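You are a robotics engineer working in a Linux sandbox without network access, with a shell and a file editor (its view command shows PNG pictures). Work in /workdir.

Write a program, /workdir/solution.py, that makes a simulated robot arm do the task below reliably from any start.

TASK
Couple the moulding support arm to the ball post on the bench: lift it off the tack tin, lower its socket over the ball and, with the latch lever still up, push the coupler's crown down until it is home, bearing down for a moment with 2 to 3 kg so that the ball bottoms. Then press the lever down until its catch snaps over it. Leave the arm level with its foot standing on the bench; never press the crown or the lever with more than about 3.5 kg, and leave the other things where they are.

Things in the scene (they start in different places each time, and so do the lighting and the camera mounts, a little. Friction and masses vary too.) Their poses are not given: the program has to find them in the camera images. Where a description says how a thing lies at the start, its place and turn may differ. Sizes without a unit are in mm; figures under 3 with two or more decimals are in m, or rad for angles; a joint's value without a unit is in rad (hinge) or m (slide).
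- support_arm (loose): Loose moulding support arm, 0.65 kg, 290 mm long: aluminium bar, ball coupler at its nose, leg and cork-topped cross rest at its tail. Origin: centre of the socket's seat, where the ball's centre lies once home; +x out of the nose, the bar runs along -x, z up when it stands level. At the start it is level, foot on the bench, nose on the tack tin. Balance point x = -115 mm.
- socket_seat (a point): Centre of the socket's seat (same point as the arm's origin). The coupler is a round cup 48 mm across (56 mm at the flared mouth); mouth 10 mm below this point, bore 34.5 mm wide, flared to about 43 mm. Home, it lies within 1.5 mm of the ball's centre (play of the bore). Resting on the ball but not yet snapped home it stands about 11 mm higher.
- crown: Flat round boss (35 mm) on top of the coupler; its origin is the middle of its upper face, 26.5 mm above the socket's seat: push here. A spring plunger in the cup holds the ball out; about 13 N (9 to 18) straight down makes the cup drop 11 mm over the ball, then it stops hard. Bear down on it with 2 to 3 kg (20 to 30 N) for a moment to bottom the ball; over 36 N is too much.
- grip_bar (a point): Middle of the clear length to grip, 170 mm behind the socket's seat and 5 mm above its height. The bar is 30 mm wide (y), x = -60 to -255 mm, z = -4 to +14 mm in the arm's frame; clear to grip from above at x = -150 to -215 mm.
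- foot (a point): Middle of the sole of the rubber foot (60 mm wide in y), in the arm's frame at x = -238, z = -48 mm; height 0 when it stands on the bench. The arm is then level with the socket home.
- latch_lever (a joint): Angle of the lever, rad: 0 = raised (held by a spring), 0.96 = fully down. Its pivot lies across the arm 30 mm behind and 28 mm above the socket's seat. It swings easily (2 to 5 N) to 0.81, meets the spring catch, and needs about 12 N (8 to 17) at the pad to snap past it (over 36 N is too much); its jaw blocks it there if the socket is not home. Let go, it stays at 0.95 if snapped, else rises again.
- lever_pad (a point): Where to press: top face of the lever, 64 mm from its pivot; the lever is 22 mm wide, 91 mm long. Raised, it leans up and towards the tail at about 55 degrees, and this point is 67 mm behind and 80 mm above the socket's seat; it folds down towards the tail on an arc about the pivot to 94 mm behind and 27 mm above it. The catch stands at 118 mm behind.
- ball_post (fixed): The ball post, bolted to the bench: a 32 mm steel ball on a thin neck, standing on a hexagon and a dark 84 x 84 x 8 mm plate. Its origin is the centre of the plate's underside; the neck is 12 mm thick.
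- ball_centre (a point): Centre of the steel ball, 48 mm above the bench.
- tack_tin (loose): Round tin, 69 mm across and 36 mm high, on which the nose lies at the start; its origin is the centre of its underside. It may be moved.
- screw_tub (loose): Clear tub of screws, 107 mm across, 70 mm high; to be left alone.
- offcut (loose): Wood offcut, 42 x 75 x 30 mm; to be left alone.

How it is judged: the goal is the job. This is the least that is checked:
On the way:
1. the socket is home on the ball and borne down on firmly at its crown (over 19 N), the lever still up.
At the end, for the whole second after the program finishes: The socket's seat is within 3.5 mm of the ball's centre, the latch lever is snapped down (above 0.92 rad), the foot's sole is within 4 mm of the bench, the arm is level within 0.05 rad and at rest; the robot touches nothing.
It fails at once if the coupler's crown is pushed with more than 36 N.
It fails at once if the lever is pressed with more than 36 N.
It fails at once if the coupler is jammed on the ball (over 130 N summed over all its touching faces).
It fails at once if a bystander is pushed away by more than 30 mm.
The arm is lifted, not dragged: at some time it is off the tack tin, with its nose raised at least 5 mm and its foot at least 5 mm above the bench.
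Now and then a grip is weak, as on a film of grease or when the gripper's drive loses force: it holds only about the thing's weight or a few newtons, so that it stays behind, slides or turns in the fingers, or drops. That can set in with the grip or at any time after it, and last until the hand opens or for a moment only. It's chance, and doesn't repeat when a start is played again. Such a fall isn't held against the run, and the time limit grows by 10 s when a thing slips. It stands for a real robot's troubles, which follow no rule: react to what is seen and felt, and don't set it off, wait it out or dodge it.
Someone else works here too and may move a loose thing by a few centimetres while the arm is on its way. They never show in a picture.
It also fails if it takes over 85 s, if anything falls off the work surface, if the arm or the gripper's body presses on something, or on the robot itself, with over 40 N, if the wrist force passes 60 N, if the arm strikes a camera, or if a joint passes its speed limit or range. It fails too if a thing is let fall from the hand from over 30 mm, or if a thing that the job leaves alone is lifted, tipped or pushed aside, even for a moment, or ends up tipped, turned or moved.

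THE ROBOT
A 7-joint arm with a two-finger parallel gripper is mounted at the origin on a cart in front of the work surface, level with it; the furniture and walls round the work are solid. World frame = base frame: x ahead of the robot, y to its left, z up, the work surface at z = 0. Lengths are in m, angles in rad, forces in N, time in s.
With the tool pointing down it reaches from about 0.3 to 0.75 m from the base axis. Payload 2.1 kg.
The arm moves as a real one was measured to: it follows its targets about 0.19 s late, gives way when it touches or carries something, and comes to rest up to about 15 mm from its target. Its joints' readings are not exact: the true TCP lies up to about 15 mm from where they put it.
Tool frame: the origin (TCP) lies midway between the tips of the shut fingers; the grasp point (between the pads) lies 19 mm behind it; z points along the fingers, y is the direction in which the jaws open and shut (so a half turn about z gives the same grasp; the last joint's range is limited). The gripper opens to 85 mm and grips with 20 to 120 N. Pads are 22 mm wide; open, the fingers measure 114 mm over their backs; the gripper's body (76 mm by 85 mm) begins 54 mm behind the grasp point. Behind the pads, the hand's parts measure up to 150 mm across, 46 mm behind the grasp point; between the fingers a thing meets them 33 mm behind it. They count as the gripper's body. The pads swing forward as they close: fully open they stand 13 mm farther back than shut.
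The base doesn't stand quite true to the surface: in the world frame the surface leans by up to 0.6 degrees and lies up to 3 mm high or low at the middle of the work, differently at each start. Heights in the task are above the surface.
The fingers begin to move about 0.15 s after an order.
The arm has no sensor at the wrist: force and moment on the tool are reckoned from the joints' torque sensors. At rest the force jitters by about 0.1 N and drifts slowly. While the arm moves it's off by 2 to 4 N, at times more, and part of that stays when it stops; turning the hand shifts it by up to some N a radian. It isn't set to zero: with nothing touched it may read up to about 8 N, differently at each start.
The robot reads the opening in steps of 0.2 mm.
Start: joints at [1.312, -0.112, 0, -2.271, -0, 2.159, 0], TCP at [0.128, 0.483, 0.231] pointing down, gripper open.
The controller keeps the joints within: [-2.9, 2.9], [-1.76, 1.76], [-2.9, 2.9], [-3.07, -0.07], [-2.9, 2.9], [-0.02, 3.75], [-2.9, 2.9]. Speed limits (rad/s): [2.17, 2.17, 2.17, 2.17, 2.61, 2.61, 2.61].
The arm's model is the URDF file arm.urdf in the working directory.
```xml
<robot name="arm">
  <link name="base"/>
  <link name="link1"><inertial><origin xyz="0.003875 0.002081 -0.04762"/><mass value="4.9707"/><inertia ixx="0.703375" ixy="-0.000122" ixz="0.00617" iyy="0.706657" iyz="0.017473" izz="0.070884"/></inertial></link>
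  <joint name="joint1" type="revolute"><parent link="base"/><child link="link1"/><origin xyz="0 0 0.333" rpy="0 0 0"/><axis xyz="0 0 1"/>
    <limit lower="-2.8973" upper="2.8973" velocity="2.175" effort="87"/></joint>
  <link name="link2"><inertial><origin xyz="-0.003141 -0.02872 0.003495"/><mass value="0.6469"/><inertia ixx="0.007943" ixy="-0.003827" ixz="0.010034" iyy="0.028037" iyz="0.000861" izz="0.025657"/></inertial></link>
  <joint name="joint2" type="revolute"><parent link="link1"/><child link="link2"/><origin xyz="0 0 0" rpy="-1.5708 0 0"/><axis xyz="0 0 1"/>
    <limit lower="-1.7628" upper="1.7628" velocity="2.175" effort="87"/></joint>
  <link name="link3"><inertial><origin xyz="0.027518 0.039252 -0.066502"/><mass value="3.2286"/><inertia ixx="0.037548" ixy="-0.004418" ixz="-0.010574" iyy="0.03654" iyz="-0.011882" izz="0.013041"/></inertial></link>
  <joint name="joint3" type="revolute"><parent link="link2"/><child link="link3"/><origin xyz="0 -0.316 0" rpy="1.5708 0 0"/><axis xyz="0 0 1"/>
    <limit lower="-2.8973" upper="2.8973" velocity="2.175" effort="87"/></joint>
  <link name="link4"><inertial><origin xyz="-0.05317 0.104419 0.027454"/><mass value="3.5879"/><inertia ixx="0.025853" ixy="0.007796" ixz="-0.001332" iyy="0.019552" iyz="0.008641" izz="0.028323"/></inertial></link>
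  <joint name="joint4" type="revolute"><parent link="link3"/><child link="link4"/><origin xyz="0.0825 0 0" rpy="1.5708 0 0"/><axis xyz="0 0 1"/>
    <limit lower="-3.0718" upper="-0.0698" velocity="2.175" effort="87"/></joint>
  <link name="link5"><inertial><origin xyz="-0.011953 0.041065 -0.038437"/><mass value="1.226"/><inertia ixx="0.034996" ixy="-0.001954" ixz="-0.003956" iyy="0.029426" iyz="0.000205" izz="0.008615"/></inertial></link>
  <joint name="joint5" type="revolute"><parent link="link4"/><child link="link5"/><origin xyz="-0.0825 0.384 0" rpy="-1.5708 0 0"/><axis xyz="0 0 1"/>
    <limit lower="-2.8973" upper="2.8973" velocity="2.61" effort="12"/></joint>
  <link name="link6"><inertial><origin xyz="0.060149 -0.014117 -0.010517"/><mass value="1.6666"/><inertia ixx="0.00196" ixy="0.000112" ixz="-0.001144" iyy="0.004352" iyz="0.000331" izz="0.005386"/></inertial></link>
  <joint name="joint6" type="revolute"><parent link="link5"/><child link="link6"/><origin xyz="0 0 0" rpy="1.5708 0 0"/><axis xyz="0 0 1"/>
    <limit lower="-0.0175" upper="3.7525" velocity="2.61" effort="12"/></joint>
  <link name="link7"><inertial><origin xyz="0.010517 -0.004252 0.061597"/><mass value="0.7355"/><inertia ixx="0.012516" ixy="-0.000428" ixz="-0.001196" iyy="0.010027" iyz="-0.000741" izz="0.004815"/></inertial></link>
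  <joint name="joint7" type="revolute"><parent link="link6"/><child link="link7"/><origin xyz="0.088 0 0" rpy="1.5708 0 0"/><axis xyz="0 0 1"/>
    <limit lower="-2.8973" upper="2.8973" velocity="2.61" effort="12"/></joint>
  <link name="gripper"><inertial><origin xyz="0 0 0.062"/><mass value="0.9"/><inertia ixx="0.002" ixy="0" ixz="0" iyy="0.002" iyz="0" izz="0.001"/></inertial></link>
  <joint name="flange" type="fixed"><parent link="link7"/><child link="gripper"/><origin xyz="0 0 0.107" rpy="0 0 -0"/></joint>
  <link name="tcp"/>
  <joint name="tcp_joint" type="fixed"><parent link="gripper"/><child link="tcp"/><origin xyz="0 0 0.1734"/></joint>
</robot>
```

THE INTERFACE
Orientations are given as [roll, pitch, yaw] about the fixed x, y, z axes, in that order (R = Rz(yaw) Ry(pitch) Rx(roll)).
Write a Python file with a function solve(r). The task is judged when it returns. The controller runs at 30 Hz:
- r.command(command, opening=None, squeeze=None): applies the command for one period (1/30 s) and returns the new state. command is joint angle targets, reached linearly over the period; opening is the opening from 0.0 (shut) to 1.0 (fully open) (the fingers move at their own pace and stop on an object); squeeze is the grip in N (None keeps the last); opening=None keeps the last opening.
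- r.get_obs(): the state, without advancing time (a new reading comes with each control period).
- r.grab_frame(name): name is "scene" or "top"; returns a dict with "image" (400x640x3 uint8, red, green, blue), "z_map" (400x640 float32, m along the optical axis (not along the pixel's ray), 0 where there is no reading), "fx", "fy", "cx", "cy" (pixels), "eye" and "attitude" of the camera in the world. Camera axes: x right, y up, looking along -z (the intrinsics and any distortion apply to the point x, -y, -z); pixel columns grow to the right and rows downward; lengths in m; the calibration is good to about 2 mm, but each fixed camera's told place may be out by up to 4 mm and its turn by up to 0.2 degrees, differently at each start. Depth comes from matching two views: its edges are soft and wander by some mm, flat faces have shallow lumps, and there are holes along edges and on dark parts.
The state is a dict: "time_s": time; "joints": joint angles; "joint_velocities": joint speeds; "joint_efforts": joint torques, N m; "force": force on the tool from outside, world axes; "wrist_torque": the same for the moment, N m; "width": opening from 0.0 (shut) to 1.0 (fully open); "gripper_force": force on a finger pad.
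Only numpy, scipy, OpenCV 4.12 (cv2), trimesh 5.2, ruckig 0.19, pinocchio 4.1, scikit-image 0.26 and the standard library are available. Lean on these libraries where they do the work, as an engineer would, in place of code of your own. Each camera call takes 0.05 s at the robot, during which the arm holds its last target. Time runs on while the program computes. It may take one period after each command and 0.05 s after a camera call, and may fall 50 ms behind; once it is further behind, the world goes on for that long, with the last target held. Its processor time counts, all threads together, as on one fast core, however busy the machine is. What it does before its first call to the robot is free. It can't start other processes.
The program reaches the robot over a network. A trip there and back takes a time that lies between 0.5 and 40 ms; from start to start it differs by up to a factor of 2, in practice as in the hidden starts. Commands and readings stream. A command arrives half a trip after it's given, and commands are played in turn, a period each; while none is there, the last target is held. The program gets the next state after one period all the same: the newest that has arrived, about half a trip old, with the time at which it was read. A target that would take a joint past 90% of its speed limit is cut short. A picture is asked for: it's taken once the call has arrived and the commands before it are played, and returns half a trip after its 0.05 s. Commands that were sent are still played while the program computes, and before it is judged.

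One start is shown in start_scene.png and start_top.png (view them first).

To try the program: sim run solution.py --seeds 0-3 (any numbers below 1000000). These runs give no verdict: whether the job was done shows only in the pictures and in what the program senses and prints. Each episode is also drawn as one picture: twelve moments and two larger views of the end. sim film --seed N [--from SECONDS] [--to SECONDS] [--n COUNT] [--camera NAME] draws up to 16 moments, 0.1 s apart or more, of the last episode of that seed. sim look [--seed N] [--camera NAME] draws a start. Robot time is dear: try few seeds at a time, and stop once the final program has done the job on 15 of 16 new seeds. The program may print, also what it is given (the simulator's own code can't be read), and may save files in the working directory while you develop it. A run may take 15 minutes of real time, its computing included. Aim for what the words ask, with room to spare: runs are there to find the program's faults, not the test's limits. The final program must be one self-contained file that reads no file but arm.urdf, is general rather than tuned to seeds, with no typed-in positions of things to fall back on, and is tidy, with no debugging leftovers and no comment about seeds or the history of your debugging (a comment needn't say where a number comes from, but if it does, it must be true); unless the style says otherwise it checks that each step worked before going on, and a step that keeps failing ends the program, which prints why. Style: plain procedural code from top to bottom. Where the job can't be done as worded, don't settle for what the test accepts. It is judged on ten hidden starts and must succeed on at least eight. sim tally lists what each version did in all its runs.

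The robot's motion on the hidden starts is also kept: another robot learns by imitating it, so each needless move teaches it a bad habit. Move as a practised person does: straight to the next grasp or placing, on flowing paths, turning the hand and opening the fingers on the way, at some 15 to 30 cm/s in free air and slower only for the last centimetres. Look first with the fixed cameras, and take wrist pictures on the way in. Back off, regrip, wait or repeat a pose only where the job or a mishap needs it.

View /workdir/start_scene.png

View /workdir/start_top.png

```bash
cd /workdir; ls -la; sim --help; sim run --help; sim film --help; sim look --help; nproc; python -V
```

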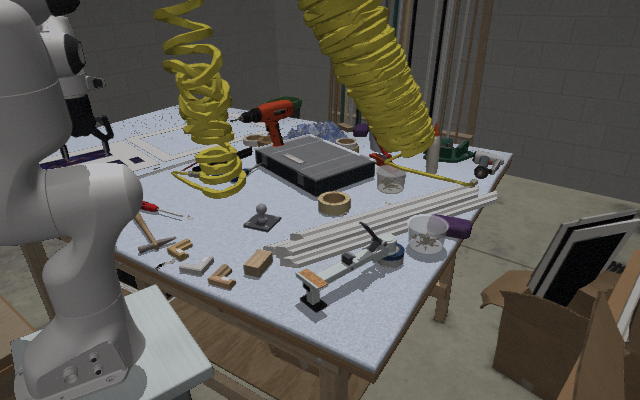

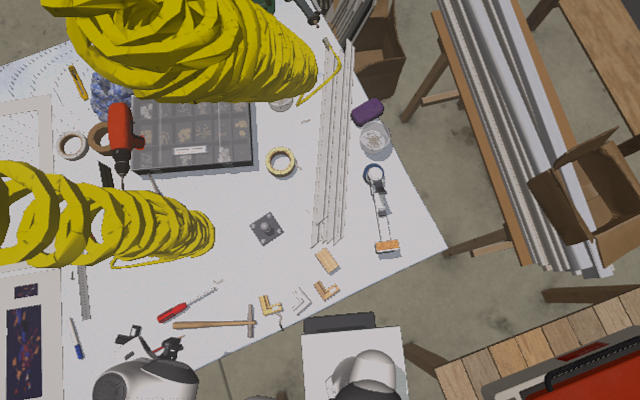

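```text
total 824
drwxr-xr-x  3 agent agent   4096 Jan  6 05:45 .
drwxr-xr-x 23 root  root    4096 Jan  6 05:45 ..
-rw-r--r--  1 agent agent   3563 Jan  1  1970 arm.urdf
drwxr-xr-x  2 agent agent   4096 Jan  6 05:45 pics
-rw-r--r--  1 agent agent 418015 Jan  1  1970 start_scene.png
-rw-r--r--  1 agent agent 402788 Jan  1  1970 start_top.png
usage: sim [-h] {run,look,film,tally} ...

positional arguments:
  {run,look,film,tally}

options:
  -h, --help            show this help message and exit
usage: sim run [-h] [--seeds SEEDS] [--film] program

positional arguments:
  program

options:
  -h, --help     show this help message and exit
  --seeds SEEDS
  --film
usage: sim film [-h] [--seed SEED] [--from START] [--to STOP] [--n N]
                [--camera CAMERA]

options:
  -h, --help       show this help message and exit
  --seed SEED
  --from START
  --to STOP
  --n N
  --camera CAMERA
usage: sim look [-h] [--seed SEED] [--camera CAMERA]

options:
  -h, --help       show this help message and exit
  --seed SEED
  --camera CAMERA
4
Python 3.13.15
```

```bash
cd /workdir; mkdir -p data; cat > probe.py <<'E'
import numpy as np, pickle, time, os
def solve(r):
    o=r.get_obs()
    fr={n:[r.grab_frame(n) for _ in range(3)] for n in ("scene","top")}
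    k=len(os.listdir('data'))
    pickle.dump((o,fr),open('data/f_%d.pkl'%time.time_ns(),'wb'))
    print(o)
    for n in fr: print({k:v for k,v in fr[n][0].items() if k not in('image','z_map')})
E
time sim run probe.py --seeds 0-7; ls data pics
```

```text
seed 0: ran (1.61 s)
  peaks (forces smoothed over 0.04 s; joint_speed as a share of its limit): {'wrist_N': 0.07, 'joint_speed': 0.0}
  printed:
    {'time_s': 0.0, 'joints': array([ 1.31198156e+00, -1.12744786e-01, -2.38464355e-05, -2.27021139e+00,
           -7.36645359e-08,  2.15946413e+00,  3.51478254e-05]), 'joint_velocities': array([-0.00189266, -0.00077273, -0.0015464 ,  0.0004413 ,  0.00085277,
            0.00330223,  0.00066809]), 'joint_efforts': array([  1.025868  , -28.27179176,   0.83503083,  22.9671566 ,
             0.99242688,   1.79262522,  -0.19077033]), 'force': array([ 2.64633384,  3.24124877, -5.31139722]), 'wrist_torque': array([ 0.43690475, -0.68720854, -0.2037977 ]), 'gripper_force': 0.0, 'width': 0.9992740046838406}
    {'fx': 426.31877885623516, 'fy': 426.31877885623516, 'cx': 319.6099132730158, 'cy': 200.47535043702382, 'eye': array([-0.04438993, -0.76641053,  0.60991352]), 'attitude': array([ 1.10955541,  0.03142365, -0.62962924])}
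    {'fx': 414.8526374737179, 'fy': 414.8526374737179, 'cx': 317.8290234921702, 'cy': 199.73116363154023, 'eye': array([0.28455022, 0.09377838, 1.38587818]), 'attitude': array([ 0.2185012 ,  0.00428478, -1.57351   ])}
seed 1: ran (1.61 s)
  peaks (forces smoothed over 0.04 s; joint_speed as a share of its limit): {'wrist_N': 0.05, 'joint_speed': 0.0}
  printed:
    {'time_s': 0.0, 'joints': array([ 1.31200381e+00, -1.12716222e-01, -1.54308881e-05, -2.27023123e+00,
            6.26466470e-06,  2.15952695e+00, -9.20496405e-06]), 'joint_velocities': array([-0.00165605, -0.00012248,  0.00196644,  0.00182065,  0.00104607,
            0.00184129,  0.00081951]), 'joint_efforts': array([  0.52056506, -26.35856123,   0.37370036,  24.12519146,
             0.52016018,   3.16000667,  -0.17830587]), 'force': array([-0.02705306, -4.40544028, -1.40510812]), 'wrist_torque': array([-0.21605234,  0.04901828, -0.18279406]), 'gripper_force': 0.0, 'width': 0.9992740046838406}
    {'fx': 426.31877885623516, 'fy': 426.31877885623516, 'cx': 319.6099132730158, 'cy': 200.47535043702382, 'eye': array([-0.02406332, -0.74486341,  0.62161499]), 'attitude': array([ 1.09983535,  0.0090727 , -0.6288252 ])}
    {'fx': 414.8526374737179, 'fy': 414.8526374737179, 'cx': 317.8290234921702, 'cy': 199.73116363154023, 'eye': array([0.297997  , 0.09080264, 1.3822613 ]), 'attitude': array([ 0.18589564, -0.00513335, -1.589795  ])}
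seed 2: ran (1.61 s)
  peaks (forces smoothed over 0.04 s; joint_speed as a share of its limit): {'wrist_N': 0.05, 'joint_speed': 0.0}
  printed:
    {'time_s': 0.0, 'joints': array([ 1.31203425e+00, -1.12725154e-01, -5.14007758e-05, -2.27021395e+00,
           -1.82342406e-05,  2.15954118e+00,  5.59175442e-06]), 'joint_velocities': array([ 0.00112422,  0.00016832,  0.00092051, -0.00137793,  0.00074723,
            0.00083431,  0.00047984]), 'joint_efforts': array([ 2.78640638e-02, -2.83376904e+01, -6.73514843e-02,  2.44268545e+01,
            2.35788364e-01,  2.77318149e+00, -4.78899636e-02]), 'force': array([-0.21435454, -0.5972023 , -4.90817759]), 'wrist_torque': array([ 0.15094679,  0.3538471 , -0.05244431]), 'gripper_force': 0.0, 'width': 0.9992740046838406}
    {'fx': 426.31877885623516, 'fy': 426.31877885623516, 'cx': 319.6099132730158, 'cy': 200.47535043702382, 'eye': array([-0.04960872, -0.76920547,  0.61485641]), 'attitude': array([ 1.1037587 , -0.00205376, -0.62208428])}
    {'fx': 414.8526374737179, 'fy': 414.8526374737179, 'cx': 317.8290234921702, 'cy': 199.73116363154023, 'eye': array([0.26860425, 0.07372126, 1.4056755 ]), 'attitude': array([ 0.21386959,  0.01447703, -1.59505976])}
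seed 3: ran (1.61 s)
  peaks (forces smoothed over 0.04 s; joint_speed as a share of its limit): {'wrist_N': 0.06, 'joint_speed': 0.0}
  printed:
    {'time_s': 0.0, 'joints': array([ 1.31201256e+00, -1.12728518e-01, -1.48372984e-04, -2.27021687e+00,
            3.66338113e-05,  2.15951195e+00,  1.26951593e-05]), 'joint_velocities': array([ 1.58307775e-04,  7.93177724e-04, -5.69240182e-04, -1.29161948e-03,
           -3.31318879e-04, -1.23075205e-03, -3.57792896e-05]), 'joint_efforts': array([  1.12711018, -24.9301858 ,   1.00869261,  20.76091123,
             0.7165325 ,   1.86631852,  -0.04786067]), 'force': array([1.92982668, 0.86556163, 1.88601144]), 'wrist_torque': array([ 0.12000781, -0.16310293, -0.06088655]), 'gripper_force': 0.0, 'width': 0.9992740046838406}
    {'fx': 426.31877885623516, 'fy': 426.31877885623516, 'cx': 319.6099132730158, 'cy': 200.47535043702382, 'eye': array([-0.04577664, -0.75547651,  0.61578722]), 'attitude': array([ 1.11374835, -0.03008259, -0.59716188])}
    {'fx': 414.8526374737179, 'fy': 414.8526374737179, 'cx': 317.8290234921702, 'cy': 199.73116363154023, 'eye': array([0.27266784, 0.078898  , 1.39700432]), 'attitude': array([ 0.21105071,  0.00281653, -1.55208921])}
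seed 4: ran (1.61 s)
  peaks (forces smoothed over 0.04 s; joint_speed as a share of its limit): {'wrist_N': 0.08, 'joint_speed': 0.0}
  printed:
    {'time_s': 0.0, 'joints': array([ 1.31200952e+00, -1.12715053e-01, -2.24788331e-05, -2.27019569e+00,
            1.07789209e-05,  2.15951376e+00, -3.62169567e-05]), 'joint_velocities': array([-6.15471036e-04, -1.22200112e-03, -6.91710837e-04,  1.02504401e-03,
            1.08826479e-03, -5.92110272e-04, -3.71309614e-05]), 'joint_efforts': array([ -2.42936014, -26.52740538,  -2.51415464,  23.80613814,
            -0.5298378 ,   3.10795915,  -0.3528391 ]), 'force': array([-5.79331676, -1.27898737, -1.29573806]), 'wrist_torque': array([-0.10649477,  0.89139837, -0.33846041]), 'gripper_force': 0.0, 'width': 0.9992740046838406}
    {'fx': 426.31877885623516, 'fy': 426.31877885623516, 'cx': 319.6099132730158, 'cy': 200.47535043702382, 'eye': array([-0.02914484, -0.74114285,  0.64420894]), 'attitude': array([ 1.07224519e+00, -3.81282441e-04, -6.27425247e-01])}
    {'fx': 414.8526374737179, 'fy': 414.8526374737179, 'cx': 317.8290234921702, 'cy': 199.73116363154023, 'eye': array([0.29644427, 0.09097723, 1.38219663]), 'attitude': array([ 0.21465893,  0.0038559 , -1.64042951])}
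seed 5: ran (1.61 s)
  peaks (forces smoothed over 0.04 s; joint_speed as a share of its limit): {'wrist_N': 0.08, 'joint_speed': 0.0}
  printed:
    {'time_s': 0.0, 'joints': array([ 1.31201406e+00, -1.12749558e-01, -4.89341262e-05, -2.27025104e+00,
            1.50730807e-05,  2.15948080e+00, -4.30076071e-05]), 'joint_velocities': array([-0.00092682, -0.00206667,  0.00074485,  0.00017214,  0.0013935 ,
           -0.00260328, -0.0013805 ]), 'joint_efforts': array([ -0.29705437, -27.16828601,  -0.47860453,  24.29413947,
             1.34491738,   3.69176059,   0.69519725]), 'force': array([-0.02580048, -3.53310045, -0.9683441 ]), 'wrist_torque': array([-0.99623342, -0.17765013,  0.69072125]), 'gripper_force': 0.0, 'width': 0.9992740046838406}
    {'fx': 426.31877885623516, 'fy': 426.31877885623516, 'cx': 319.6099132730158, 'cy': 200.47535043702382, 'eye': array([-0.03843598, -0.74184734,  0.60611865]), 'attitude': array([ 1.131015  ,  0.01807332, -0.64418355])}
    {'fx': 414.8526374737179, 'fy': 414.8526374737179, 'cx': 317.8290234921702, 'cy': 199.73116363154023, 'eye': array([0.26239369, 0.07700305, 1.40625802]), 'attitude': array([ 0.22468085,  0.012282  , -1.60539533])}
seed 6: ran (1.61 s)
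  peaks (forces smoothed over 0.04 s; joint_speed as a share of its limit): {'wrist_N': 0.07, 'joint_speed': 0.0}
  printed:
    {'time_s': 0.0, 'joints': array([ 1.31197943e+00, -1.12745183e-01, -1.74957647e-05, -2.27022381e+00,
           -2.56996488e-05,  2.15954015e+00, -4.01015563e-06]), 'joint_velocities': array([ 6.98736090e-05, -1.46263593e-03, -9.62456718e-04, -5.50097619e-04,
           -1.96349185e-05, -5.90291564e-05,  1.44481732e-04]), 'joint_efforts': array([ -1.65592568, -25.31590898,  -1.79175187,  20.2436594 ,
             0.48303625,   1.2183947 ,   0.38944862]), 'force': array([-0.93011785,  4.8988566 ,  0.39279591]), 'wrist_torque': array([0.66504485, 0.09641081, 0.38801801]), 'gripper_force': 0.0, 'width': 0.9992740046838406}
    {'fx': 426.31877885623516, 'fy': 426.31877885623516, 'cx': 319.6099132730158, 'cy': 200.47535043702382, 'eye': array([-0.0226697 , -0.7379287 ,  0.64262824]), 'attitude': array([ 1.09363627,  0.02481839, -0.63389734])}
    {'fx': 414.8526374737179, 'fy': 414.8526374737179, 'cx': 317.8290234921702, 'cy': 199.73116363154023, 'eye': array([0.28083763, 0.06741707, 1.41094872]), 'attitude': array([ 0.20143718, -0.00380777, -1.51442198])}
seed 7: ran (1.61 s)
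  peaks (forces smoothed over 0.04 s; joint_speed as a share of its limit): {'wrist_N': 0.09, 'joint_speed': 0.0}
  printed:
    {'time_s': 0.0, 'joints': array([ 1.31198777e+00, -1.12726254e-01, -9.04175445e-05, -2.27026037e+00,
            1.12066432e-05,  2.15948777e+00, -5.34542817e-06]), 'joint_velocities': array([ 4.25885242e-05, -7.12151961e-05,  1.56813711e-03, -1.66681962e-03,
            3.54070649e-04,  7.45972592e-04, -5.86891026e-04]), 'joint_efforts': array([  1.0291188 , -26.07837425,   0.87309057,  23.08251565,
             0.85601115,   2.94981447,   0.04392239]), 'force': array([ 1.1450326 , -3.33076226,  0.14936251]), 'wrist_torque': array([-0.38344156, -0.1227969 ,  0.05050149]), 'gripper_force': 0.0, 'width': 0.9992740046838406}
    {'fx': 426.31877885623516, 'fy': 426.31877885623516, 'cx': 319.6099132730158, 'cy': 200.47535043702382, 'eye': array([-0.06073226, -0.76290916,  0.6017234 ]), 'attitude': array([ 1.13825277,  0.01429622, -0.65462232])}
    {'fx': 414.8526374737179, 'fy': 414.8526374737179, 'cx': 317.8290234921702, 'cy': 199.73116363154023, 'eye': array([0.28193258, 0.08885083, 1.37658918]), 'attitude': array([ 0.20555728, -0.01625726, -1.5872166 ])}
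8 run
data:
f_1799214369035102688.pkl
f_1799214369149132795.pkl
f_1799214369179942813.pkl
f_1799214369609805742.pkl
f_1799214383987450957.pkl
f_1799214384373611919.pkl
f_1799214384711225048.pkl
f_1799214386494640869.pkl

pics:

real	0m32.204s
user	0m0.026s
sys	0m0.017s
```

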